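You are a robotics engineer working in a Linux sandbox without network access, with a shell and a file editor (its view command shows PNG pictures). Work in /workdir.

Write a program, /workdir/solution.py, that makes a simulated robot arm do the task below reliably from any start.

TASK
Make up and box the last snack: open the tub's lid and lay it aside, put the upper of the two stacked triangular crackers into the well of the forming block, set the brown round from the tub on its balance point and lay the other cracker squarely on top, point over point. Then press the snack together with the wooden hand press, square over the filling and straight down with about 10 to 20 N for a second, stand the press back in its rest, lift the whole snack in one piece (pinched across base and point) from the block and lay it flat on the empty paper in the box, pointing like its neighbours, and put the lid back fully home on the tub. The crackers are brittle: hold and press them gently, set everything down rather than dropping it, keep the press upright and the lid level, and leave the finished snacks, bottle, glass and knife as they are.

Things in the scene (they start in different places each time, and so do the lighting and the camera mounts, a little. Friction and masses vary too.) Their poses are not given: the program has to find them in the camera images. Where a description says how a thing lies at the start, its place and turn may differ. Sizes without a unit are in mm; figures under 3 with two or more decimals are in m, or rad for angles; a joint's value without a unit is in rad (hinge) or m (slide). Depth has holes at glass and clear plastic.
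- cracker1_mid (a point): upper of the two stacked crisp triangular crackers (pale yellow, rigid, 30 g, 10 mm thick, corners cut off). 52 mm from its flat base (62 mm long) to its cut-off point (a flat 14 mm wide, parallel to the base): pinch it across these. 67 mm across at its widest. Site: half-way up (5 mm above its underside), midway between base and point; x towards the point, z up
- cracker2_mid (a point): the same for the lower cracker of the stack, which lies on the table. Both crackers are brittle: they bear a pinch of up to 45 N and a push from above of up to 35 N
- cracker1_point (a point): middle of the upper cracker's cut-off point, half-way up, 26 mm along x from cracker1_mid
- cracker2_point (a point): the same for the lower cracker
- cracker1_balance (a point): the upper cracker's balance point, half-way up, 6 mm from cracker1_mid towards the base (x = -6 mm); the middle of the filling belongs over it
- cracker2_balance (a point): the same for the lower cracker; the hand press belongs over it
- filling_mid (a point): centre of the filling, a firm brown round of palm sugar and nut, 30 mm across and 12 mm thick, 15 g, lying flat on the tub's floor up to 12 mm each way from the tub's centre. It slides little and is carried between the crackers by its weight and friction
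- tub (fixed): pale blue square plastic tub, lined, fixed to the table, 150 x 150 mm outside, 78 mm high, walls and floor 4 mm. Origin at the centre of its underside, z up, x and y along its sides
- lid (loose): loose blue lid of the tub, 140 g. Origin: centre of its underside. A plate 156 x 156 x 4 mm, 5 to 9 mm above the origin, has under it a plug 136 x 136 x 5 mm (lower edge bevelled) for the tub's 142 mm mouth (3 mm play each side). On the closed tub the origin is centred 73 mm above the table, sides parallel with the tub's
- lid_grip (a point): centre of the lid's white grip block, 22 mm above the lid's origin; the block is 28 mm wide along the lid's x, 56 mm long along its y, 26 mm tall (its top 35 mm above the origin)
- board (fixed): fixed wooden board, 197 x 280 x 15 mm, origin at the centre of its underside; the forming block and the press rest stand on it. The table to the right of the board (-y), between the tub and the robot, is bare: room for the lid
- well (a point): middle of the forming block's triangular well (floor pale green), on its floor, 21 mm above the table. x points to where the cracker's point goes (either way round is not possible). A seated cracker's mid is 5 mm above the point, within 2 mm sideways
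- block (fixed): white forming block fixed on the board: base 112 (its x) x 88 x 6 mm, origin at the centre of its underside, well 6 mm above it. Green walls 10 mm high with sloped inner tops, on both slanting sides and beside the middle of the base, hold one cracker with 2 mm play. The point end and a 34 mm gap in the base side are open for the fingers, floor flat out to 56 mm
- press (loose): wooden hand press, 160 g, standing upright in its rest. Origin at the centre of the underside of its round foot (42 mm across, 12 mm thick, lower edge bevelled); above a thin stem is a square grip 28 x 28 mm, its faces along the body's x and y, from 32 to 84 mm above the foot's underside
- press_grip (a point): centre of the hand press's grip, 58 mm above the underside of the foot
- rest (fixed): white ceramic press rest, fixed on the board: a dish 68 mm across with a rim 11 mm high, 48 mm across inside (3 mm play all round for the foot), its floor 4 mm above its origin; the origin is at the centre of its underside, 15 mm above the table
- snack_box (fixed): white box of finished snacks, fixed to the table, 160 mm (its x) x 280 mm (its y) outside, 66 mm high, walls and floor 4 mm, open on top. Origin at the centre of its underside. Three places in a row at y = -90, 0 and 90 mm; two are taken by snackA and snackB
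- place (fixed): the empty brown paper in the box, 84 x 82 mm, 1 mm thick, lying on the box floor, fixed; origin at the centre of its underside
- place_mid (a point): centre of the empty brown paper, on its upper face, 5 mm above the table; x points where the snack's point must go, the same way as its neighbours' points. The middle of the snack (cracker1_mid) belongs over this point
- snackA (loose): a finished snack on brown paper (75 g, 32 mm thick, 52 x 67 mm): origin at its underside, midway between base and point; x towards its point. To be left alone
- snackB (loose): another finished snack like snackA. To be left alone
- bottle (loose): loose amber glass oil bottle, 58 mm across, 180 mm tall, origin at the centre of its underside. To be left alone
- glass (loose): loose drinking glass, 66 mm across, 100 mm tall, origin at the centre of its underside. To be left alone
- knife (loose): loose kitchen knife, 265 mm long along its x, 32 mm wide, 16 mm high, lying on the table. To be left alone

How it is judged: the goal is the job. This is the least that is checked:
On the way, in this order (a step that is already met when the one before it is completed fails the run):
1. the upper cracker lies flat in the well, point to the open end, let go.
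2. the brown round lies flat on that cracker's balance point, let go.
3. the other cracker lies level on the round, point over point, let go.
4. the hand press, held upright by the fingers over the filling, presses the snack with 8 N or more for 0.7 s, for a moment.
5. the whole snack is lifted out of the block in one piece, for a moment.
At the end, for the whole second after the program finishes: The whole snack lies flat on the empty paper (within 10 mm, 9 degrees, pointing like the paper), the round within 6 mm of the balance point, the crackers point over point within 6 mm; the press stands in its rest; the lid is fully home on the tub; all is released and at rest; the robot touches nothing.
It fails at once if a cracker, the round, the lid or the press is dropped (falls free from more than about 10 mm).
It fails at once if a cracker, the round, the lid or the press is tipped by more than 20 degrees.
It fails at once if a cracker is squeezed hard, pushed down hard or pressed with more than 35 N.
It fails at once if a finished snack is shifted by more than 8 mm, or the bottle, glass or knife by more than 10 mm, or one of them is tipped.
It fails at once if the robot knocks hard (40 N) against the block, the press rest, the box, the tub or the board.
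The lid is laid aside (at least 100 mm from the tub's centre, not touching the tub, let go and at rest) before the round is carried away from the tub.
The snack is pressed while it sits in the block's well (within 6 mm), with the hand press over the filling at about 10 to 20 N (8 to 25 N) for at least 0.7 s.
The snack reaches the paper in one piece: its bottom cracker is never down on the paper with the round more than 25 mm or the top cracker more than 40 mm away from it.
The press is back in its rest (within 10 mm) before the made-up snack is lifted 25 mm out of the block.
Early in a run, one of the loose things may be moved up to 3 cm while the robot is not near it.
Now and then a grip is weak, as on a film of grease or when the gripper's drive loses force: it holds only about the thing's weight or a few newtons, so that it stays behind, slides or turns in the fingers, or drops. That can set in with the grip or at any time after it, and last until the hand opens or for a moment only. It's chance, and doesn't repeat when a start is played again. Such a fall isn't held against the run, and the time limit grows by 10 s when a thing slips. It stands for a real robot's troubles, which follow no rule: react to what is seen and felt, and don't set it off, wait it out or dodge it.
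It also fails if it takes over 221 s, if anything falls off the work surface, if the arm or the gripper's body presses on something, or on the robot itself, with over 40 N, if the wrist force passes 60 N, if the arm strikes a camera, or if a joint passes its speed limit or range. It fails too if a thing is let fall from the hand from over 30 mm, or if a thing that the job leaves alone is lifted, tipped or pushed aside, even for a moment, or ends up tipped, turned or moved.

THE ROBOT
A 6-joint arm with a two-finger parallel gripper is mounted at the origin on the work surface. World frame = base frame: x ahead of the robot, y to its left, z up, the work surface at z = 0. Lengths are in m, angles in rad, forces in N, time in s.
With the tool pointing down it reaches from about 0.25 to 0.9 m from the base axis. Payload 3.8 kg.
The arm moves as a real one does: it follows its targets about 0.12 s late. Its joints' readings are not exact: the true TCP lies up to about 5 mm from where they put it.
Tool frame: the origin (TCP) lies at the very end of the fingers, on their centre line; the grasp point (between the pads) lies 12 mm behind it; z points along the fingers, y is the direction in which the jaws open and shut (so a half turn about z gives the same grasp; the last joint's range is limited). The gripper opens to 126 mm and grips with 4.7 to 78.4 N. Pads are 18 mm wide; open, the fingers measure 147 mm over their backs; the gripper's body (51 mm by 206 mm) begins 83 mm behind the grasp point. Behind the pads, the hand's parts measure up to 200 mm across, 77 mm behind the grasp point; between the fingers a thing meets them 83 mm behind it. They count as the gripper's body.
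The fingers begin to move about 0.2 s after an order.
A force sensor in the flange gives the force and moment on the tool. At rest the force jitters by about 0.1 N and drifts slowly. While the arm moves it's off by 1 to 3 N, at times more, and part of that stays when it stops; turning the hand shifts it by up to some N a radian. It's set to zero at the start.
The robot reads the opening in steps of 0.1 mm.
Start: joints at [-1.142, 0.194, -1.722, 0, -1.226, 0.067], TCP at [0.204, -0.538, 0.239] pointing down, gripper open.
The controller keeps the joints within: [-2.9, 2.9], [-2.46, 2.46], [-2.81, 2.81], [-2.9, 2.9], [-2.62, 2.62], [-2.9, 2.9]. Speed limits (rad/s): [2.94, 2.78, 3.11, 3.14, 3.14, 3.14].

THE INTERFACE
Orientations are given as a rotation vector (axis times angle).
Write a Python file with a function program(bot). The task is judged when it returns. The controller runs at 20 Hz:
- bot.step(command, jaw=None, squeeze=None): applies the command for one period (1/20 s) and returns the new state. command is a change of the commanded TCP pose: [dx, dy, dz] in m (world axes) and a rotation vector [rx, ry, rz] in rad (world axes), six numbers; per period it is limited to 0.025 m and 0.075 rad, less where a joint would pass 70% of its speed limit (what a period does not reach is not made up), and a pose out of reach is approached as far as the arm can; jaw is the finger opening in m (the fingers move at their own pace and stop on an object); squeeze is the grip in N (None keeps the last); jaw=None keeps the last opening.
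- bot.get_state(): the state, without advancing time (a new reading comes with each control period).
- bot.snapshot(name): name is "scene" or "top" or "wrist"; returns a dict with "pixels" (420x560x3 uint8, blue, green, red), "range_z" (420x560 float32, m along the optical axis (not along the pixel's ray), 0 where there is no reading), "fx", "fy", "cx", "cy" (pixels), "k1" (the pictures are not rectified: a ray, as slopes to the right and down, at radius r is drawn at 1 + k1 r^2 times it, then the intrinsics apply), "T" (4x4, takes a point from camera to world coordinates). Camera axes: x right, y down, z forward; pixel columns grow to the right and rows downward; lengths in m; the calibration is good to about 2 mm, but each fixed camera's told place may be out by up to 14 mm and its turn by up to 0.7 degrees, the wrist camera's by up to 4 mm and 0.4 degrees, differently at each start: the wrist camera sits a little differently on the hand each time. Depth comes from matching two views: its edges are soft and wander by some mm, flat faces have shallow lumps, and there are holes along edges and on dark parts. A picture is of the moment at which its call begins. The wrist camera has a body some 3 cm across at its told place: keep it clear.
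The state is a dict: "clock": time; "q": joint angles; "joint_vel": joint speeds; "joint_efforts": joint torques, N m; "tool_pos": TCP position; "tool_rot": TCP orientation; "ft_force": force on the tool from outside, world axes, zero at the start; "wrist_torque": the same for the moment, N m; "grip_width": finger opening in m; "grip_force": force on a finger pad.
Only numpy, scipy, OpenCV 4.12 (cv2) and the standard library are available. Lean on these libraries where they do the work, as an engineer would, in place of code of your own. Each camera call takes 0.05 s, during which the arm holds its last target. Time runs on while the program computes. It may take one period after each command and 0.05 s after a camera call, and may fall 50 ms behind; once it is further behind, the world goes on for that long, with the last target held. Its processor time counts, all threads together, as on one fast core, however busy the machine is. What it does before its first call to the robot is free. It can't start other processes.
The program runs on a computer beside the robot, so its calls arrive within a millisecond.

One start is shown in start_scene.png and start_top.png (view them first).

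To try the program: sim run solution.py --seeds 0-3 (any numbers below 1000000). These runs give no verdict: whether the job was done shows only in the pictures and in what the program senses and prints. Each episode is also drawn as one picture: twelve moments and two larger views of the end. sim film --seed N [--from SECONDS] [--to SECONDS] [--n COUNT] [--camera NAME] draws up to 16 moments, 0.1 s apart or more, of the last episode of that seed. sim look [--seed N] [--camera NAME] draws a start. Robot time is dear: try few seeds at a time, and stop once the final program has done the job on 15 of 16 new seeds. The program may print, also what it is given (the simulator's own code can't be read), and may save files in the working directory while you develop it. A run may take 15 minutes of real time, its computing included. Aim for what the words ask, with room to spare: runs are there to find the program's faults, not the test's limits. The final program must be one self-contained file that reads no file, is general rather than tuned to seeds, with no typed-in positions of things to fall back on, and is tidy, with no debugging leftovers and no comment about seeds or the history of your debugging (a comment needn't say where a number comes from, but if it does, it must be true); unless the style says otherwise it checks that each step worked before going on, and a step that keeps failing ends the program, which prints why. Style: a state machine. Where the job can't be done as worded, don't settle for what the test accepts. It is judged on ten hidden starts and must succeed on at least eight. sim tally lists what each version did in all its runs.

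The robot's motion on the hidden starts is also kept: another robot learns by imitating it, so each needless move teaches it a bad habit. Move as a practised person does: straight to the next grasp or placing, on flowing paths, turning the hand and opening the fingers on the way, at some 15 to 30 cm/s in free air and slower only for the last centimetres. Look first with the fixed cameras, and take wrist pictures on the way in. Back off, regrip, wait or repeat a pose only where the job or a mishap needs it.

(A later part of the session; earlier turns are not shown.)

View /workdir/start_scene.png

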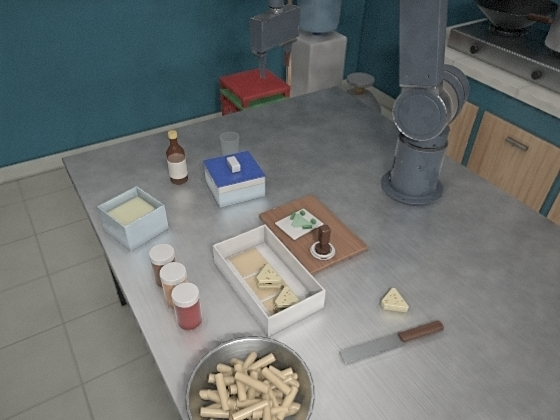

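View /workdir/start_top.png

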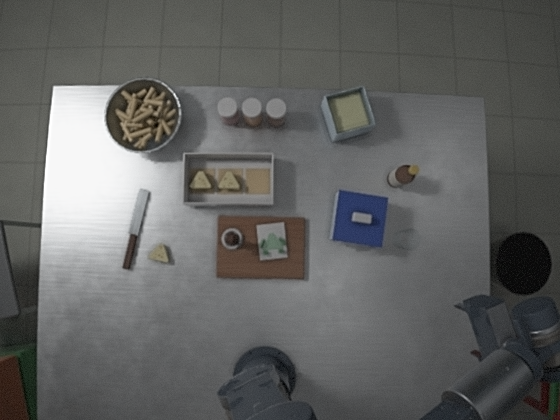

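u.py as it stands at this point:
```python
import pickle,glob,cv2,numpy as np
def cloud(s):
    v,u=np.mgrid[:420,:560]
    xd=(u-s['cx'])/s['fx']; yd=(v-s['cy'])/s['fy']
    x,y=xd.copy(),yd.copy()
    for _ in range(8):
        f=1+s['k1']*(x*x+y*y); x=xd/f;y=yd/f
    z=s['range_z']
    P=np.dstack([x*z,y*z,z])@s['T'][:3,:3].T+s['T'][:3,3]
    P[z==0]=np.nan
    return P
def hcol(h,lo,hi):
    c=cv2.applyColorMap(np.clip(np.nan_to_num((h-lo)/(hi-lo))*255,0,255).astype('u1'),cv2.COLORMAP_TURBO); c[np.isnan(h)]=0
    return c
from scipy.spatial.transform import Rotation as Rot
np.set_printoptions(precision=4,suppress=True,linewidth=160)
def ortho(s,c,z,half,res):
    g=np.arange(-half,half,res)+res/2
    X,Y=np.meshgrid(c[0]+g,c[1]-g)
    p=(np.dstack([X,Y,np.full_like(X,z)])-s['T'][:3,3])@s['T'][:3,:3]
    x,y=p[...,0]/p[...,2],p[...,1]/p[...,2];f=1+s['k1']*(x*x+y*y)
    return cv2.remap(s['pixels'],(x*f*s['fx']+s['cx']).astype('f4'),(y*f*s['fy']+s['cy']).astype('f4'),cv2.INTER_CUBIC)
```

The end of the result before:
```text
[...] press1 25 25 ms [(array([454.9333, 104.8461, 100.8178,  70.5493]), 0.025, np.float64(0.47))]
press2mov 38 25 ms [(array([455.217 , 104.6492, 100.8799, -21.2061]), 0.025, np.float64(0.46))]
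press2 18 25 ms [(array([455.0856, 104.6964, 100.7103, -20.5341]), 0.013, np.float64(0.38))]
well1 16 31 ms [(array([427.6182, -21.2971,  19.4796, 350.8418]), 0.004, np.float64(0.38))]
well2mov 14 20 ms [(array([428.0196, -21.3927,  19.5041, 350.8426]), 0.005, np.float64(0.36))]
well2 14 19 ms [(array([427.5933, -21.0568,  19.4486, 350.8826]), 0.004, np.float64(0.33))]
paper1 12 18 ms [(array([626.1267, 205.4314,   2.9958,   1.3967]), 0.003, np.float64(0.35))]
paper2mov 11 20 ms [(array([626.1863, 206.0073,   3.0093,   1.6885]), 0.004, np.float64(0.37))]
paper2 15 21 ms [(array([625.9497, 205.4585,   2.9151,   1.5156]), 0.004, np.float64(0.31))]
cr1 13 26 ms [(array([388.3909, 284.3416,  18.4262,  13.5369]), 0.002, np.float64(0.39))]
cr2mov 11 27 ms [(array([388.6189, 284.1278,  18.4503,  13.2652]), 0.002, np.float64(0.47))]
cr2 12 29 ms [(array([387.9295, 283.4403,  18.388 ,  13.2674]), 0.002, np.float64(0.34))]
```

```bash
cd /workdir; mkdir -p runs; cat > dbg_tail.py <<'E'

import pickle, time as _t
class _Spy:
    def __init__(s,bot): s.bot=bot; s.log=[]; s.shots=[]; s.job=None; s.tag=''
    def get_state(s): return s.bot.get_state()
    def step(s,c,jaw=None,squeeze=None):
        st=s.bot.step(c,jaw=jaw,squeeze=squeeze); s.log.append((s.tag,list(c),jaw,st,s.job.arm.planned(s.job.arm.time),s.job.arm.trim.copy())); return st
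    def snapshot(s,n):
        st=s.bot.get_state(); r=s.bot.snapshot(n); s.shots.append((s.tag,n,r,st)); return r
_notes=[]
def _f(p): return '(%.1f %.1f %.1f %.1f)'%tuple(np.array(p)*[1e3,1e3,1e3,57.3])
def _wrap(name,show):
    g=getattr(Job,name)
    def h(self,*a,**k):
        if show is None: self.arm.bot.tag=name; _notes.append('%.1f == %s'%(self.arm.state['clock'],name))
        r=g(self,*a,**k)
        if show: _notes.append('%.2f   %s %s'%(self.arm.state['clock'],name,show(self,a,r)))
        return r
    h.__name__=name; setattr(Job,name,h)
for n in 'survey take_lid park_lid take_bottom seat_bottom take_round set_round take_cover lay_cover take_press press_snack stand_press take_snack box_snack fetch_lid close_tub withdraw'.split(): _wrap(n,None)
_wrap('find',lambda s,a,r: a[1].name+' '+('None' if r is None else _f(r.pose)+' d'+_f(r.pose-a[2])+' tilt %.3f fit %.2f'%(r.tilt,r.misfit)))
_wrap('sight',lambda s,a,r: a[4]+_f(r)+' d'+_f(r-a[3]))
_wrap('close_on',lambda s,a,r:'w %.1f F %.1f hold'%(s.arm.held_width*1e3,s.arm.state['grip_force'])+_f(s.hold))
_wrap('touch_down',lambda s,a,r:'dz %.1f push %.1f'%((s.arm.pose[2]-a[0])*1e3,s.arm.push_up()))
_wrap('check_placed',lambda s,a,r:_f(relative(a[0].pose-UP*a[0].thickness,a[1])))
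_print=print
def print(*a): _notes.append('!!! '+' '.join(map(str,a))); _print(*a)
def program(bot):
    cv2.setNumThreads(1)
    spy=_Spy(bot); spy.job=Job(spy)
    try: spy.job.run()
    finally:
        name='/workdir/runs/r%d'%(_t.time()*1000%1e9); _print(name)
        open(name+'.txt','w').write('\n'.join(_notes)+'\n')
        pickle.dump((spy.log,spy.shots),open(name+'.pkl','wb'))
E
cat > go.sh <<'E'
cat solution.py dbg_tail.py > dbg.py; sim run dbg.py --seeds $1
E
time sh go.sh 2; cat runs/*.txt
```

```text
seed 2: ran (57.48 s, 0.08 s of it while the program computed)
  peaks (forces smoothed over 0.04 s; joint_speed as a share of its limit): {'wrist_N': 21.5, 'joint_speed': 0.38}
  printed:
    38.9 s, stand_press: the press touched 4 mm above its seat
    Done after 56.2 s.
    /workdir/runs/r222838448
seed 2 drawn, picture: /workdir/pics/film_11_2.png
1 run
0.0 == survey
0.0 == take_lid
1.78   find lid (509.3 -342.0 80.5 6.5) d(-6.7 -3.1 -1.4 0.7) tilt 0.006 fit 0.39
3.43   close_on w 27.8 F 30.0 hold(-0.2 0.0 -4.2 90.1)
3.78   find lid (508.3 -338.4 87.1 6.6) d(0.1 1.1 -0.0 -0.1) tilt 0.012 fit 0.29
3.8 == park_lid
4.83   find lid (338.8 -384.5 119.8 6.1) d(0.1 -0.9 0.0 0.0) tilt 0.005 fit 0.33
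6.73   touch_down dz -1.2 push 6.6
7.03   find lid (322.6 -387.4 7.9 6.0) d(-0.1 1.1 0.1 -0.0) tilt 0.006 fit 0.31
7.03   check_placed (1.0 0.6 -1.1 0.1)
7.0 == take_bottom
10.03   find upper cracker (387.9 283.5 18.9 13.6) d(2.4 1.2 -1.1 -1.4) tilt 0.004 fit 0.36
11.48   close_on w 51.7 F 11.0 hold(0.3 0.0 6.9 90.2)
11.83   find upper cracker (388.0 283.5 29.1 13.7) d(-0.3 1.5 1.1 0.2) tilt 0.009 fit 0.31
11.8 == seat_bottom
13.28   find upper cracker (432.7 -3.3 106.5 -7.5) d(0.5 1.0 0.0 0.5) tilt 0.011 fit 0.38
13.28   sight forming block(427.6 -22.6 20.1 350.8) d(0.3 -0.9 -0.9 -0.2)
14.93   touch_down dz -0.1 push 12.4
15.23   find upper cracker (428.3 -19.9 30.0 -8.9) d(-0.2 -0.2 0.1 -0.5) tilt 0.003 fit 0.71
15.23   check_placed (0.3 2.8 -0.1 -359.6)
15.2 == take_round
16.98   find round (503.4 -334.2 14.6 0.0) d(-5.9 7.9 0.1 0.0) tilt 0.015 fit 0.27
17.43   find round (503.2 -333.7 14.5 0.0) d(-0.2 0.5 -0.2 0.0) tilt 0.010 fit 0.30
19.03   close_on w 29.5 F 10.0 hold(-2.6 0.0 9.4 99.5)
19.38   find round (503.8 -331.8 25.9 0.0) d(0.5 0.9 -0.1 0.0) tilt 0.011 fit 0.28
19.4 == set_round
21.28   find round (427.9 -33.3 90.9 0.4) d(0.1 -1.8 0.0 0.0) tilt 0.014 fit 0.24
21.28   sight cracker in the well(428.7 -19.1 30.4 -8.6) d(0.3 0.8 0.3 0.2)
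22.33   touch_down dz -0.6 push 9.2
22.63   find round (420.9 -18.2 41.8 0.2) d(0.6 2.5 0.1 0.0) tilt 0.004 fit 0.27
22.63   check_placed (-1.8 -0.3 -0.5 8.8)
22.6 == take_cover
24.28   find other cracker (386.7 282.5 8.9 16.2) d(-1.2 -1.0 0.0 2.7) tilt 0.001 fit 0.40
25.68   close_on w 51.7 F 11.0 hold(2.0 0.0 5.8 90.0)
26.03   find other cracker (388.7 278.6 17.9 14.6) d(0.3 -0.9 0.5 -1.5) tilt 0.016 fit 0.28
26.0 == lay_cover
27.58   find other cracker (436.4 -6.4 108.0 -7.0) d(0.5 0.9 0.0 1.1) tilt 0.007 fit 0.41
27.58   sight cracker in the well(429.0 -21.6 30.3 -9.1) d(0.3 -2.5 -0.1 -0.4)
28.93   touch_down dz -0.3 push 4.3
29.23   find other cracker (429.4 -22.3 52.0 -9.2) d(1.8 -0.0 -0.0 -0.1) tilt 0.005 fit 0.33
29.23   check_placed (0.5 -0.7 -0.3 -0.1)
29.2 == take_press
30.28   find press (453.7 103.4 101.4 71.0) d(1.0 -2.5 0.4 6.6) tilt 0.027 fit 0.60
31.93   close_on w 27.8 F 44.7 hold(2.9 0.0 35.6 179.9)
32.28   find press (453.3 103.7 110.4 71.9) d(-0.0 0.7 0.2 0.8) tilt 0.033 fit 0.25
32.3 == press_snack
33.13   find press (432.8 -9.5 183.0 72.5) d(1.2 -0.5 -0.0 0.5) tilt 0.033 fit 0.23
33.13   sight snack(429.1 -23.5 52.2 -8.3) d(-0.3 -1.1 0.2 0.9)
34.38   touch_down dz -0.8 push 4.2
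36.68   find press (424.7 -21.4 143.0 71.9) d(0.4 0.5 0.0 -0.2) tilt 0.019 fit 0.34
36.7 == stand_press
37.48   find press (452.6 88.9 154.7 72.4) d(0.7 -0.8 -0.0 0.1) tilt 0.028 fit 0.20
38.43   touch_down dz 4.0 push 10.4
!!! 38.9 s, stand_press: the press touched 4 mm above its seat
38.9 == stand_press
38.88   find press (455.8 102.8 133.9 71.3) d(-0.1 0.0 0.0 -0.8) tilt 0.032 fit 0.17
40.58   touch_down dz 0.0 push 7.2
40.88   find press (451.8 103.7 101.3 71.2) d(-1.6 0.4 -0.1 -0.1) tilt 0.026 fit 0.29
40.88   check_placed (-0.3 1.9 -0.1 0.3)
40.9 == take_snack
42.08   find snack (429.8 -23.2 52.1 -9.4) d(0.7 0.3 -0.1 -1.1) tilt 0.003 fit 0.39
43.63   close_on w 51.7 F 16.0 hold(0.7 0.0 28.6 88.7)
43.98   find snack (425.8 -21.8 58.5 -9.0) d(0.9 1.5 -0.1 0.3) tilt 0.013 fit 0.24
44.0 == box_snack
45.53   find snack (606.6 198.2 125.2 2.1) d(-0.6 -0.2 -0.0 0.3) tilt 0.002 fit 0.23
45.53   sight empty paper(626.2 205.9 3.5 1.1) d(9.4 -3.6 -1.5 -0.9)
45.98   find snack (625.7 211.8 107.0 1.8) d(-0.1 -0.1 0.0 -0.1) tilt 0.004 fit 0.32
45.98   sight empty paper(626.2 206.1 3.6 1.1) d(-0.0 0.2 0.0 0.0)
47.43   touch_down dz -0.2 push 7.2
47.73   find snack (629.5 208.4 35.4 0.9) d(0.3 0.2 0.0 -0.1) tilt 0.003 fit 0.39
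47.73   check_placed (3.4 2.2 -0.1 -0.1)
47.7 == fetch_lid
50.78   find lid (322.4 -388.4 8.0 5.9) d(-0.3 -1.1 0.1 -0.1) tilt 0.006 fit 0.40
52.18   close_on w 27.8 F 30.0 hold(-2.6 0.0 -5.6 89.8)
52.53   find lid (324.0 -383.0 16.6 6.2) d(0.0 0.8 0.4 0.2) tilt 0.017 fit 0.31
52.5 == close_tub
53.98   find lid (494.6 -348.9 139.9 7.0) d(0.1 -0.8 -0.0 0.2) tilt 0.003 fit 0.37
55.03   touch_down dz 0.3 push 3.9
55.33   find lid (509.9 -342.6 80.5 6.8) d(3.8 -2.2 -0.2 -0.0) tilt 0.006 fit 0.32
55.33   check_placed (0.6 -0.6 0.0 0.3)
55.3 == withdraw
!!! Done after 56.2 s.

real	2m19.374s
user	0m0.073s
sys	0m0.017s
```

View /workdir/pics/film_11_2.png

```bash
cd /workdir; cat > sheet.py <<'E'
import sys
from u import *
log,shots=pickle.load(open(sys.argv[1],'rb'))
a,b=(float(x) for x in sys.argv[2:4]) if len(sys.argv)>2 else (0,999)
ims=[]
for tag,n,s,st in shots:
    if a<=st['clock']<=b:
        im=cv2.resize(s['pixels'][60:360,120:500],None,fx=.85,fy=.85) if b-a>20 else s['pixels'].copy(); cv2.putText(im,'%s %.1f'%(tag,st['clock']),(3,14),0,.5,(0,255,255)); ims.append(im)
k=6 if b-a>20 else 3
while len(ims)%k: ims.append(ims[0]*0)
cv2.imwrite('o.png',np.vstack([np.hstack(ims[i:i+k]) for i in range(0,len(ims),k)]))
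E
cat > dump.py <<'E'
import sys
from u import *
np.set_printoptions(precision=1,suppress=True,linewidth=200)
log,shots=pickle.load(open(sys.argv[1],'rb'))
for tag,c,jaw,st,pl,tr in log:
    if float(sys.argv[2])<=st['clock']<=float(sys.argv[3]): print('%.2f'%st['clock'],tag,'cmd',np.array(c[:3])*1e3,'plan',pl[:3]*1e3,'pos',st['tool_pos']*1e3,'trim',tr[:3]*1e3,'F',st['ft_force'],'w %.1f g %.1f'%(st['grip_width']*1e3,st['grip_force']))
E
python3 sheet.py runs/r222838448.pkl; python3 dump.py runs/r222838448.pkl 13.2 15.3;python3 dump.py runs/r222838448.pkl 37.4 38.6; python3 dump.py runs/r222838448.pkl 24.2 26.1
```

View /workdir/o.png

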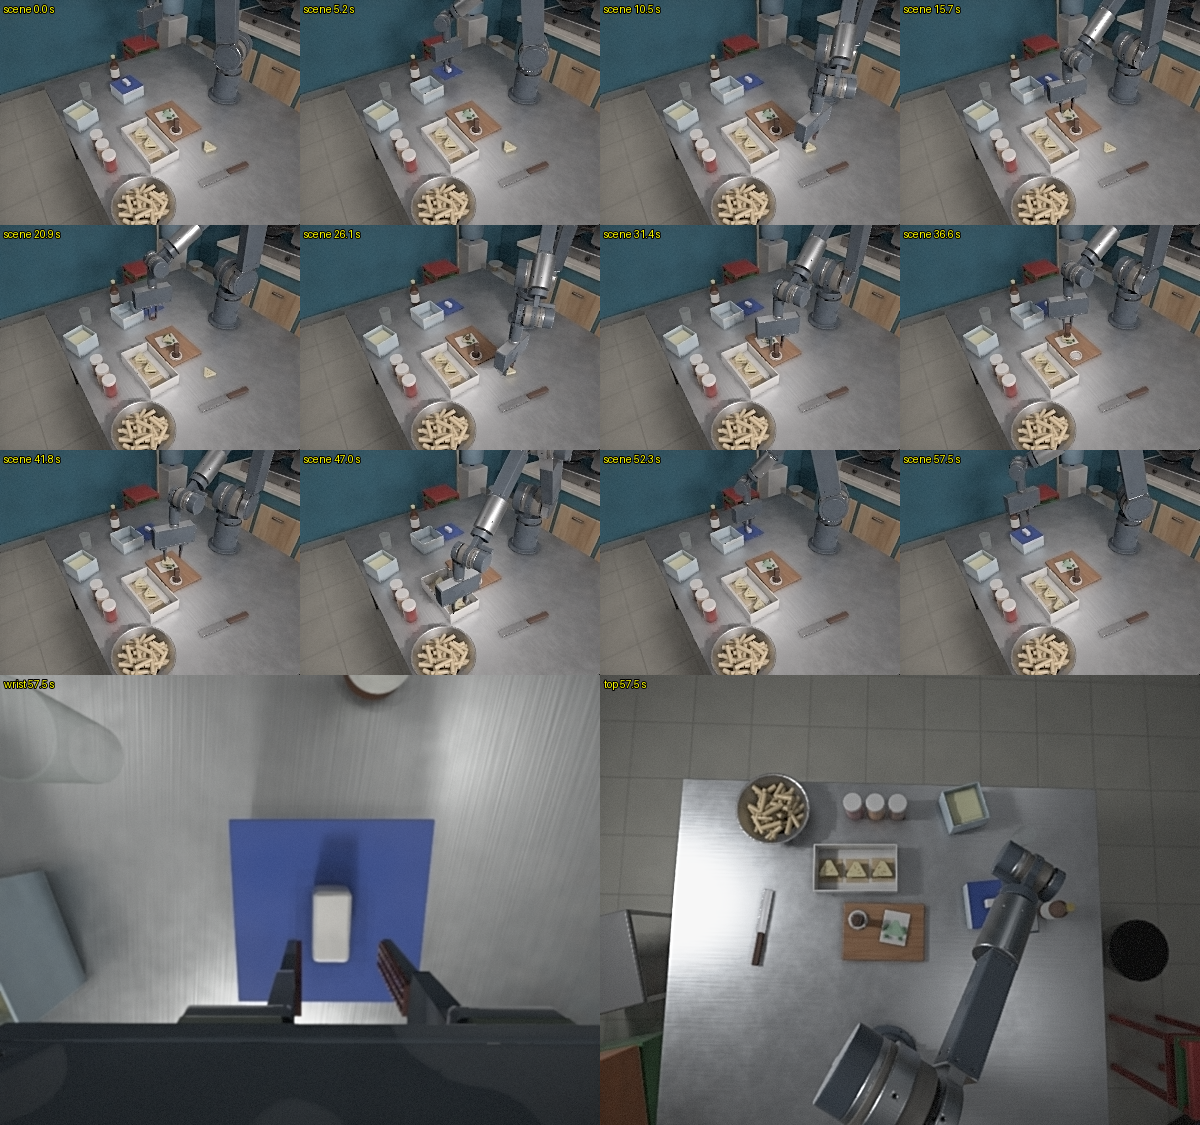

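```text
13.23 seat_bottom cmd [ 0.7 -5.8 -8. ] plan [426.4 -17.9  78.9] pos [431.    4.1 107.1] trim [1.9 1.8 0.2] F [ 0.  -1.3 -0.3] w 51.7 g 11.0
13.28 seat_bottom cmd [ 0.4 -3.4 -7.7] plan [426.8 -21.3  71.1] pos [431.9  -5.4  98.6] trim [1.9 1.8 0.2] F [ 0.1 -0.6 -0.3] w 51.7 g 11.0
13.38 seat_bottom cmd [ 0.2 -1.4 -6.2] plan [427.  -22.7  64.9] pos [432.2 -16.9  83.2] trim [1.9 1.8 0.2] F [-0.6 -2.3 -1.5] w 51.7 g 11.0
13.43 seat_bottom cmd [ 0.  -0.2 -4.2] plan [427.  -22.9  60.8] pos [432.1 -19.1  77.7] trim [1.9 1.8 0.2] F [-0.9 -1.1 -0.6] w 51.7 g 11.0
13.48 seat_bottom cmd [-1.1 -0.  -2.6] plan [427.  -22.9  58.1] pos [432.3 -20.   72.6] trim [0.8 1.8 0.2] F [-0.1 -1.  -0. ] w 51.7 g 11.0
13.53 seat_bottom cmd [-1.1 -0.  -2.3] plan [427.  -22.9  55.9] pos [431.7 -20.4  67.7] trim [-0.3  1.8  0.2] F [-0.1 -0.3 -0.6] w 51.7 g 11.0
13.58 seat_bottom cmd [-0.9  0.  -2.9] plan [427.  -22.9  52.9] pos [430.2 -20.4  63.4] trim [-1.2  1.8  0.2] F [-0.4 -1.4 -1. ] w 51.7 g 11.0
13.63 seat_bottom cmd [-0.6 -0.5 -3.4] plan [427.  -22.9  49.5] pos [428.6 -20.5  59.7] trim [-1.9  1.3  0.2] F [ 0.1 -0.9  0.1] w 51.7 g 11.0
13.68 seat_bottom cmd [-0.3 -0.5 -3.5] plan [427.  -22.9  46. ] pos [427.4 -20.5  56.3] trim [-2.2  0.9  0.2] F [-0.2 -0.7 -0.2] w 51.7 g 11.0
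13.73 seat_bottom cmd [-0.1 -0.5 -3.5] plan [427.  -22.9  42.5] pos [426.5 -20.8  52.9] trim [-2.3  0.4  0.2] F [-0.6 -0.5 -0.1] w 51.7 g 11.0
13.78 seat_bottom cmd [ 0.1 -0.4 -3.3] plan [427.  -22.9  39.2] pos [425.9 -21.3  49.3] trim [-2.2 -0.   0.2] F [-0.2 -0.8 -0.2] w 51.7 g 11.0
13.83 seat_bottom cmd [ 0.2 -0.3 -3. ] plan [427.  -22.9  36.2] pos [425.6 -22.   45.6] trim [-1.9 -0.4  0.2] F [-0.5 -1.  -0. ] w 51.7 g 11.0
13.88 seat_bottom cmd [ 0.3 -0.2 -2.4] plan [427.  -22.9  33.7] pos [425.4 -22.7  42. ] trim [-1.6 -0.5  0.2] F [-0.5 -0.3 -0.2] w 51.7 g 11.0
13.93 seat_bottom cmd [ 0.3 -0.1 -1.7] plan [427.  -22.9  32. ] pos [425.4 -23.2  38.6] trim [-1.3 -0.6  0.2] F [-0.  -0.7 -0.7] w 51.7 g 11.0
13.98 seat_bottom cmd [ 0.3  0.1 -1.1] plan [427.  -22.9  30.9] pos [425.4 -23.6  35.7] trim [-1.  -0.5  0.2] F [-0.4 -0.4 -0.7] w 51.7 g 11.0
14.03 seat_bottom cmd [ 0.3  0.1 -0.9] plan [427.  -22.9  30. ] pos [425.5 -23.9  33.5] trim [-0.7 -0.4  0.2] F [-0.3 -1.  -0.7] w 51.7 g 11.0
14.08 seat_bottom cmd [ 0.3  0.2 -0.9] plan [427.  -22.9  29.1] pos [425.6 -24.   31.9] trim [-0.3 -0.2  0.2] F [-0.3 -0.7 -0.4] w 51.7 g 11.0
14.13 seat_bottom cmd [ 0.3  0.2 -0.9] plan [427.  -22.9  28.2] pos [425.8 -24.   30.7] trim [-0.1 -0.   0.2] F [-0.1 -0.5 -0.1] w 51.7 g 11.0
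14.18 seat_bottom cmd [ 0.2  0.2 -0.9] plan [427.  -22.9  27.3] pos [426.  -23.9  29.9] trim [0.2 0.2 0.2] F [-0.1 -0.7 -0.1] w 51.7 g 11.0
14.23 seat_bottom cmd [ 0.2  0.2 -0.9] plan [427.  -22.9  26.4] pos [426.3 -23.9  29.1] trim [0.4 0.4 0.2] F [-0.4 -0.5 -0.1] w 51.7 g 11.0
14.28 seat_bottom cmd [ 0.2  0.2 -0.9] plan [427.  -22.9  25.5] pos [426.5 -23.9  28.3] trim [0.5 0.6 0.2] F [-0.5 -0.6 -0.4] w 51.7 g 11.0
14.33 seat_bottom cmd [ 0.1  0.2 -0.8] plan [427.  -22.9  24.7] pos [426.7 -23.9  27.4] trim [0.6 0.8 0.2] F [-0.3 -0.  -0. ] w 51.7 g 11.0
14.38 seat_bottom cmd [ 0.1  0.2 -0.6] plan [427.  -22.9  24. ] pos [426.8 -23.9  26.5] trim [0.7 1.  0.2] F [-0.4 -0.7 -0. ] w 51.7 g 11.0
14.43 seat_bottom cmd [ 0.1  0.2 -0.4] plan [427.  -22.9  23.6] pos [426.9 -23.9  25.6] trim [0.8 1.2 0.2] F [-0.6 -0.8 -0.5] w 51.7 g 11.0
14.48 seat_bottom cmd [ 0.   0.2 -0.4] plan [427.  -22.9  23.2] pos [426.9 -23.9  24.9] trim [0.8 1.4 0.2] F [-0.5 -0.8 -0.1] w 51.7 g 11.0
14.53 seat_bottom cmd [ 0.   0.2 -0.4] plan [427.  -22.9  22.9] pos [426.9 -23.9  24.4] trim [0.8 1.6 0.2] F [-0.6 -0.6 -0.6] w 51.7 g 11.0
14.58 seat_bottom cmd [ 0.   0.2 -0.4] plan [427.  -22.9  22.5] pos [427.  -23.9  24. ] trim [0.9 1.8 0.2] F [-0.6 -0.2 -0.2] w 51.7 g 11.0
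14.63 seat_bottom cmd [ 0.   0.2 -0.4] plan [427.  -22.9  22.2] pos [427.1 -23.8  23.6] trim [0.9 2.  0.2] F [-0.3 -0.7  0.2] w 51.7 g 11.0
14.68 seat_bottom cmd [ 0.   0.  -0.4] plan [427.  -22.9  21.8] pos [427.2 -23.4  23.4] trim [0.9 2.  0.2] F [-0.2 -0.8 -0.2] w 51.7 g 11.0
14.73 seat_bottom cmd [ 0.   0.  -0.4] plan [427.  -22.9  21.5] pos [427.4 -23.   23.1] trim [0.9 2.  0.2] F [-0.5 -0.6 -0.2] w 51.7 g 11.0
14.78 seat_bottom cmd [ 0.   0.  -0.4] plan [427.  -22.9  21.1] pos [427.5 -22.5  22.8] trim [0.9 2.  0.2] F [-0.7 -0.6 -0.5] w 51.7 g 11.0
14.83 seat_bottom cmd [ 0.   0.  -0.4] plan [427.  -22.9  20.8] pos [427.6 -22.2  22.5] trim [0.9 2.  0.2] F [-0.8 -0.8 -0.3] w 51.7 g 11.0
14.88 seat_bottom cmd [ 0.   0.  -0.4] plan [427.  -22.9  20.4] pos [427.7 -22.   22.2] trim [0.9 2.  0.2] F [-0.7 -0.7 -0.4] w 51.7 g 11.0
14.93 seat_bottom cmd [ 0.   0.  -0.4] plan [427.  -22.9  20.1] pos [427.8 -21.8  22. ] trim [0.9 2.  0.2] F [-1.4 -4.3 12.1] w 51.7 g 11.0
14.98 seat_bottom cmd [0.  0.  1.9] plan [427.  -22.9  22. ] pos [427.8 -21.8  21.8] trim [0.9 2.  0.2] F [-1.9 -3.3 10.8] w 51.9 g 11.0
15.03 seat_bottom cmd [0. 0. 0.] plan [427.  -22.9  22. ] pos [427.8 -21.8  21.7] trim [0.9 2.  0.2] F [-1.9 -4.3 10.6] w 51.9 g 11.0
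15.08 seat_bottom cmd [0. 0. 0.] plan [427.  -22.9  22. ] pos [427.8 -21.8  21.7] trim [0.9 2.  0.2] F [-2.2 -4.3 10.6] w 51.9 g 11.0
15.13 seat_bottom cmd [0. 0. 0.] plan [427.  -22.9  22. ] pos [427.8 -21.8  21.7] trim [0.9 2.  0.2] F [-2.  -4.4 10.7] w 51.9 g 11.0
15.18 seat_bottom cmd [0. 0. 0.] plan [427.  -22.9  22. ] pos [427.7 -21.8  21.7] trim [0.9 2.  0.2] F [-1.  -0.1  0.1] w 56.7 g 0.0
15.23 seat_bottom cmd [0. 0. 0.] plan [427.  -22.9  22. ] pos [427.6 -21.8  21.6] trim [0.9 2.  0.2] F [-1.  -0.8 -0.2] w 63.7 g 0.0
37.43 stand_press cmd [ 1.4  5.9 -5.8] plan [451.8 100.2 104. ] pos [449.6  82.5 126. ] trim [0.8 0.5 0.5] F [-1.2 -0.1 -1.2] w 27.8 g 44.7
37.48 stand_press cmd [ 0.8  3.5 -3.3] plan [452.6 103.7 100.7] pos [451.2  91.9 119. ] trim [0.8 0.5 0.5] F [-0.2  0.6 -1.8] w 27.8 g 44.7
37.58 stand_press cmd [ 0.3  1.5 -1.1] plan [453.  105.2  99.6] pos [451.8 102.6 106.9] trim [0.8 0.5 0.5] F [-0.1  0.1 -2.9] w 27.8 g 44.7
37.63 stand_press cmd [ 0.1  0.3 -0.6] plan [453.  105.5  99. ] pos [451.7 104.3 103.6] trim [0.8 0.5 0.5] F [-0.8 -0.4 -2.3] w 27.8 g 44.7
37.68 stand_press cmd [ 0.   0.  -1.3] plan [453.  105.5  97.7] pos [452.1 104.9 102. ] trim [0.8 0.5 0.5] F [-0.8 -0.7 -2.3] w 27.8 g 44.7
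37.73 stand_press cmd [ 0.1  0.  -2.2] plan [453.  105.5  95.5] pos [452.9 105.2 101.3] trim [1.  0.5 0.5] F [-0.9 -0.6 -2.1] w 27.8 g 44.7
37.78 stand_press cmd [ 0.   0.  -2.9] plan [453.  105.5  92.5] pos [453.9 105.5 100.6] trim [1.  0.5 0.5] F [-0.4 -0.8 -1.7] w 27.8 g 44.7
37.83 stand_press cmd [-0.2 -0.  -3.4] plan [453.  105.5  89.1] pos [455.1 105.9  99.4] trim [0.8 0.4 0.5] F [-0.4 -1.  -1.3] w 27.8 g 44.7
37.88 stand_press cmd [-0.4 -0.1 -3.5] plan [453.  105.5  85.6] pos [456.4 106.3  97.4] trim [0.4 0.4 0.5] F [-0.8 -0.9 -1.2] w 27.8 g 44.7
37.93 stand_press cmd [-0.7 -0.2 -3.5] plan [453.  105.5  82.2] pos [457.8 106.8  94.9] trim [-0.2  0.2  0.5] F [-0.7 -0.8 -1.2] w 27.8 g 44.7
37.98 stand_press cmd [-1.  -0.3 -3.3] plan [453.  105.5  78.9] pos [458.4 107.   91.7] trim [-1.2 -0.1  0.5] F [-0.3 -0.1 -0.6] w 27.8 g 44.7
38.03 stand_press cmd [-1.1 -0.3 -2.9] plan [453.  105.5  76. ] pos [457.6 106.7  87.7] trim [-2.3 -0.4  0.5] F [-0.  -1.  -1.5] w 27.8 g 44.7
38.08 stand_press cmd [-0.9 -0.2 -2.3] plan [453.  105.5  73.8] pos [455.5 106.   83.4] trim [-3.2 -0.6  0.5] F [-0.4 -0.9 -1.6] w 27.8 g 44.7
38.13 stand_press cmd [-0.5 -0.1 -1.6] plan [453.  105.5  72.2] pos [453.  105.3  79.4] trim [-3.7 -0.7  0.5] F [-0.4 -0.5 -2.8] w 27.8 g 44.7
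38.18 stand_press cmd [-0.  0. -1.] plan [453.  105.5  71.2] pos [450.9 104.5  76.2] trim [-3.7 -0.7  0.5] F [-0.6 -0.7 -2.9] w 27.8 g 44.7
38.23 stand_press cmd [ 0.4  0.2 -0.9] plan [453.  105.5  70.3] pos [449.5 104.1  73.9] trim [-3.3 -0.5  0.5] F [-1.  -1.6 -1.9] w 27.8 g 44.7
38.28 stand_press cmd [ 0.7  0.3 -0.9] plan [453.  105.5  69.4] pos [449.1 104.   72.6] trim [-2.5 -0.2  0.5] F [-1.5 -1.6 -2.3] w 27.8 g 44.7
38.33 stand_press cmd [ 0.8  0.3 -0.9] plan [453.  105.5  68.5] pos [449.6 104.1  71.8] trim [-1.8  0.1  0.5] F [-0.3 -0.5 -1.2] w 27.8 g 44.7
38.38 stand_press cmd [ 0.7  0.3 -0.7] plan [453.  105.5  67.8] pos [449.7 104.2  70.7] trim [-1.1  0.4  0.5] F [-0.8 -0.6 -1.2] w 27.8 g 44.7
38.43 stand_press cmd [ 0.7  0.3 -0.5] plan [453.  105.5  67.3] pos [450.2 104.3  69.6] trim [-0.4  0.6  0.5] F [ 2.7 -0.5  8.5] w 27.8 g 44.7
38.48 stand_press cmd [0.6 0.2 2.7] plan [453.  105.5  70. ] pos [450.5 104.4  68.4] trim [0.1 0.9 0.5] F [ 3.5 -0.5 -4.3] w 27.8 g 44.7
38.53 stand_press cmd [0.  0.  2.2] plan [453.  105.5  72.2] pos [450.6 104.5  67.8] trim [0.1 0.9 0.5] F [ 2.6 -0.6 -4.2] w 27.8 g 44.7
38.58 stand_press cmd [0.  0.  4.7] plan [453.  105.5  76.9] pos [451.5 104.7  68.4] trim [0.1 0.9 0.5] F [ 0.6 -0.3 -1.7] w 27.8 g 44.7
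24.23 take_cover cmd [-0.6  5.6 -7.6] plan [388.4 278.8  39.4] pos [393.7 257.   60.7] trim [ 0.6 -0.2 -0.1] F [-0.3  0.3  0.7] w 74.0 g 0.0
24.28 take_cover cmd [-0.4  3.2 -5.9] plan [388.1 282.1  33.5] pos [392.8 266.3  52.7] trim [ 0.6 -0.2 -0.1] F [-0.5  0.1 -0.2] w 74.0 g 0.0
24.38 take_cover cmd [-0.2  1.3 -3.4] plan [387.9 283.3  30.1] pos [390.7 276.5  39. ] trim [ 0.6 -0.2 -0.1] F [-0.5  0.6 -1. ] w 74.0 g 0.0
24.43 take_cover cmd [-0.1  0.1 -1.1] plan [387.8 283.4  29. ] pos [389.8 278.2  34.9] trim [ 0.6 -0.2 -0.1] F [-0.3 -0.1 -0.6] w 74.0 g 0.0
24.48 take_cover cmd [-0.2 -0.2 -0.1] plan [387.6 283.3  28.9] pos [389.7 279.5  32.5] trim [ 0.6 -0.2 -0.1] F [-0.3 -0.1  0. ] w 74.0 g 0.0
24.53 take_cover cmd [-0.3 -0.2  0. ] plan [387.3 283.   28.9] pos [389.9 280.4  31.4] trim [ 0.6 -0.2 -0.1] F [-0.3 -0.7  0.1] w 74.0 g 0.0
24.58 take_cover cmd [-0.3 -0.2 -0.1] plan [387.  282.8  28.8] pos [390.1 281.1  31.2] trim [ 0.6 -0.2 -0.1] F [ 0.  -0.9  0.1] w 74.0 g 0.0
24.63 take_cover cmd [-0.7  0.3 -0.6] plan [386.8 282.6  28.3] pos [390.2 281.6  31.2] trim [ 0.2  0.2 -0.1] F [-0.2 -0.8  0. ] w 74.0 g 0.0
24.68 take_cover cmd [-0.7  0.2 -1.3] plan [386.7 282.5  26.9] pos [390.3 282.3  31.2] trim [-0.4  0.5 -0.1] F [ 0.  -0.7 -0.3] w 74.0 g 0.0
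24.73 take_cover cmd [-0.7  0.1 -2.2] plan [386.7 282.5  24.8] pos [390.5 283.2  31.2] trim [-1.   0.6 -0.1] F [-0.3 -1.2 -0.5] w 74.0 g 0.0
24.78 take_cover cmd [-0.7 -0.1 -2.9] plan [386.7 282.5  21.8] pos [390.7 284.5  30.9] trim [-1.8  0.5 -0.1] F [ 0.3 -0.2  0.8] w 74.0 g 0.0
24.83 take_cover cmd [-0.8 -0.4 -3.4] plan [386.7 282.5  18.4] pos [390.3 285.2  29.4] trim [-2.5  0.1 -0.1] F [0.3 0.3 0.9] w 74.0 g 0.0
24.88 take_cover cmd [-0.7 -0.5 -3.5] plan [386.7 282.5  14.9] pos [389.  285.1  26.4] trim [-3.3 -0.4 -0.1] F [0.2 0.5 0.8] w 74.0 g 0.0
24.93 take_cover cmd [-0.5 -0.5 -3.5] plan [386.7 282.5  11.4] pos [387.3 284.3  22.5] trim [-3.7 -0.9 -0.1] F [-0.2  0.3  0.2] w 74.0 g 0.0
24.98 take_cover cmd [-0.1 -0.4 -3.4] plan [386.7 282.5   8. ] pos [385.5 283.1  18.1] trim [-3.9 -1.3 -0.1] F [-0.2  0.2  0.1] w 74.0 g 0.0
25.03 take_cover cmd [ 0.2 -0.1 -2.8] plan [386.7 282.5   5.2] pos [384.  281.8  13.8] trim [-3.6 -1.4 -0.1] F [-0.4  0.  -0.5] w 74.0 g 0.0
25.08 take_cover cmd [ 0.5  0.1 -2. ] plan [386.7 282.5   3.2] pos [383.  281.    9.8] trim [-3.1 -1.3 -0.1] F [-0.2 -0.4 -0.4] w 74.0 g 0.0
25.13 take_cover cmd [ 0.7  0.3 -1.2] plan [386.7 282.5   2. ] pos [382.6 280.6   6.5] trim [-2.4 -1.  -0.1] F [ 0.1 -0.6 -0.2] w 74.0 g 0.0
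25.18 take_cover cmd [ 0.8  0.4 -0.5] plan [386.7 282.5   1.5] pos [382.5 280.6   4. ] trim [-1.6 -0.6 -0.1] F [ 0.6  0.3 -0.4] w 74.0 g 0.0
25.23 take_cover cmd [ 0.8  0.4 -0.1] plan [386.7 282.5   1.4] pos [382.2 280.3   2. ] trim [-0.7 -0.2 -0.1] F [ 0.4 -0.2  0.1] w 74.0 g 0.0
25.28 take_cover cmd [0.9 0.4 0. ] plan [386.7 282.5   1.4] pos [381.8 279.9   0.6] trim [ 0.2  0.2 -0.1] F [-0.3 -0.3 -0.4] w 74.0 g 0.0
25.33 take_cover cmd [1.  0.5 0. ] plan [386.7 282.5   1.4] pos [381.5 279.7  -0.2] trim [ 1.1  0.8 -0.1] F [-0.4 -1.  -0.5] w 74.0 g 0.0
25.38 take_cover cmd [1.  0.6 0.3] plan [386.7 282.5   1.4] pos [382.2 280.3  -0.2] trim [2.2 1.3 0.2] F [-0.9 -1.1 -0.3] w 74.0 g 0.0
25.43 take_cover cmd [0.9 0.4 0.3] plan [386.7 282.5   1.4] pos [383.9 281.8   0.4] trim [3.  1.7 0.5] F [-0.7 -0.5 -0.2] w 74.0 g 0.0
25.48 take_cover cmd [0.5 0.1 0.2] plan [386.7 282.5   1.4] pos [386.  283.6   1.3] trim [3.6 1.9 0.7] F [-0.8 -0.7  0.3] w 69.1 g 0.0
25.53 take_cover cmd [ 0.1 -0.2  0. ] plan [386.7 282.5   1.4] pos [388.1 285.2   2.2] trim [3.7 1.7 0.8] F [-0.2 -0.5  0.4] w 60.1 g 0.0
25.58 take_cover cmd [0. 0. 0.] plan [386.7 282.5   1.4] pos [389.7 286.1   2.8] trim [3.7 1.7 0.8] F [ 0.  -0.2  0.1] w 51.7 g 11.0
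25.63 take_cover cmd [0. 0. 0.] plan [386.7 282.5   1.4] pos [390.7 286.1   3.1] trim [3.7 1.7 0.8] F [ 0.  -0.3 -0.2] w 51.7 g 11.0
25.68 take_cover cmd [0. 0. 0.] plan [386.7 282.5   1.4] pos [391.1 285.8   3.1] trim [3.7 1.7 0.8] F [-0.4 -0.6 -0.6] w 51.7 g 11.0
25.73 take_cover cmd [0.  0.  0.3] plan [386.7 282.5   1.7] pos [391.3 285.5   3.1] trim [3.7 1.7 0.8] F [-0.4 -0.2 -0.5] w 51.7 g 11.0
25.78 take_cover cmd [0.  0.  1.5] plan [386.7 282.5   3.2] pos [391.2 285.1   3.1] trim [3.7 1.7 0.8] F [ 0.3  0.2 -0.3] w 51.7 g 11.0
25.83 take_cover cmd [0.  0.  3.3] plan [386.7 282.5   6.5] pos [390.6 284.3   3.1] trim [3.7 1.7 0.8] F [ 0.1 -0.2 -0.3] w 51.7 g 11.0
25.88 take_cover cmd [0.  0.  4.5] plan [386.7 282.5  11. ] pos [389.6 283.3   3.1] trim [3.7 1.7 0.8] F [ 0.7 -0.1 -0.7] w 51.7 g 11.0
25.93 take_cover cmd [0.  0.  4.8] plan [386.7 282.5  15.8] pos [388.3 281.9   3.9] trim [3.7 1.7 0.8] F [ 0.1 -0.4 -1.4] w 51.7 g 11.0
25.98 take_cover cmd [0.  0.  4.8] plan [386.7 282.5  20.6] pos [387.5 281.2   6.8] trim [3.7 1.7 0.8] F [-0.1 -0.5 -1.8] w 51.7 g 11.0
26.03 take_cover cmd [0.  0.  4.7] plan [386.7 282.5  25.3] pos [387.8 281.4  11.6] trim [3.7 1.7 0.8] F [-0.4 -0.4 -1.2] w 51.7 g 11.0
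```

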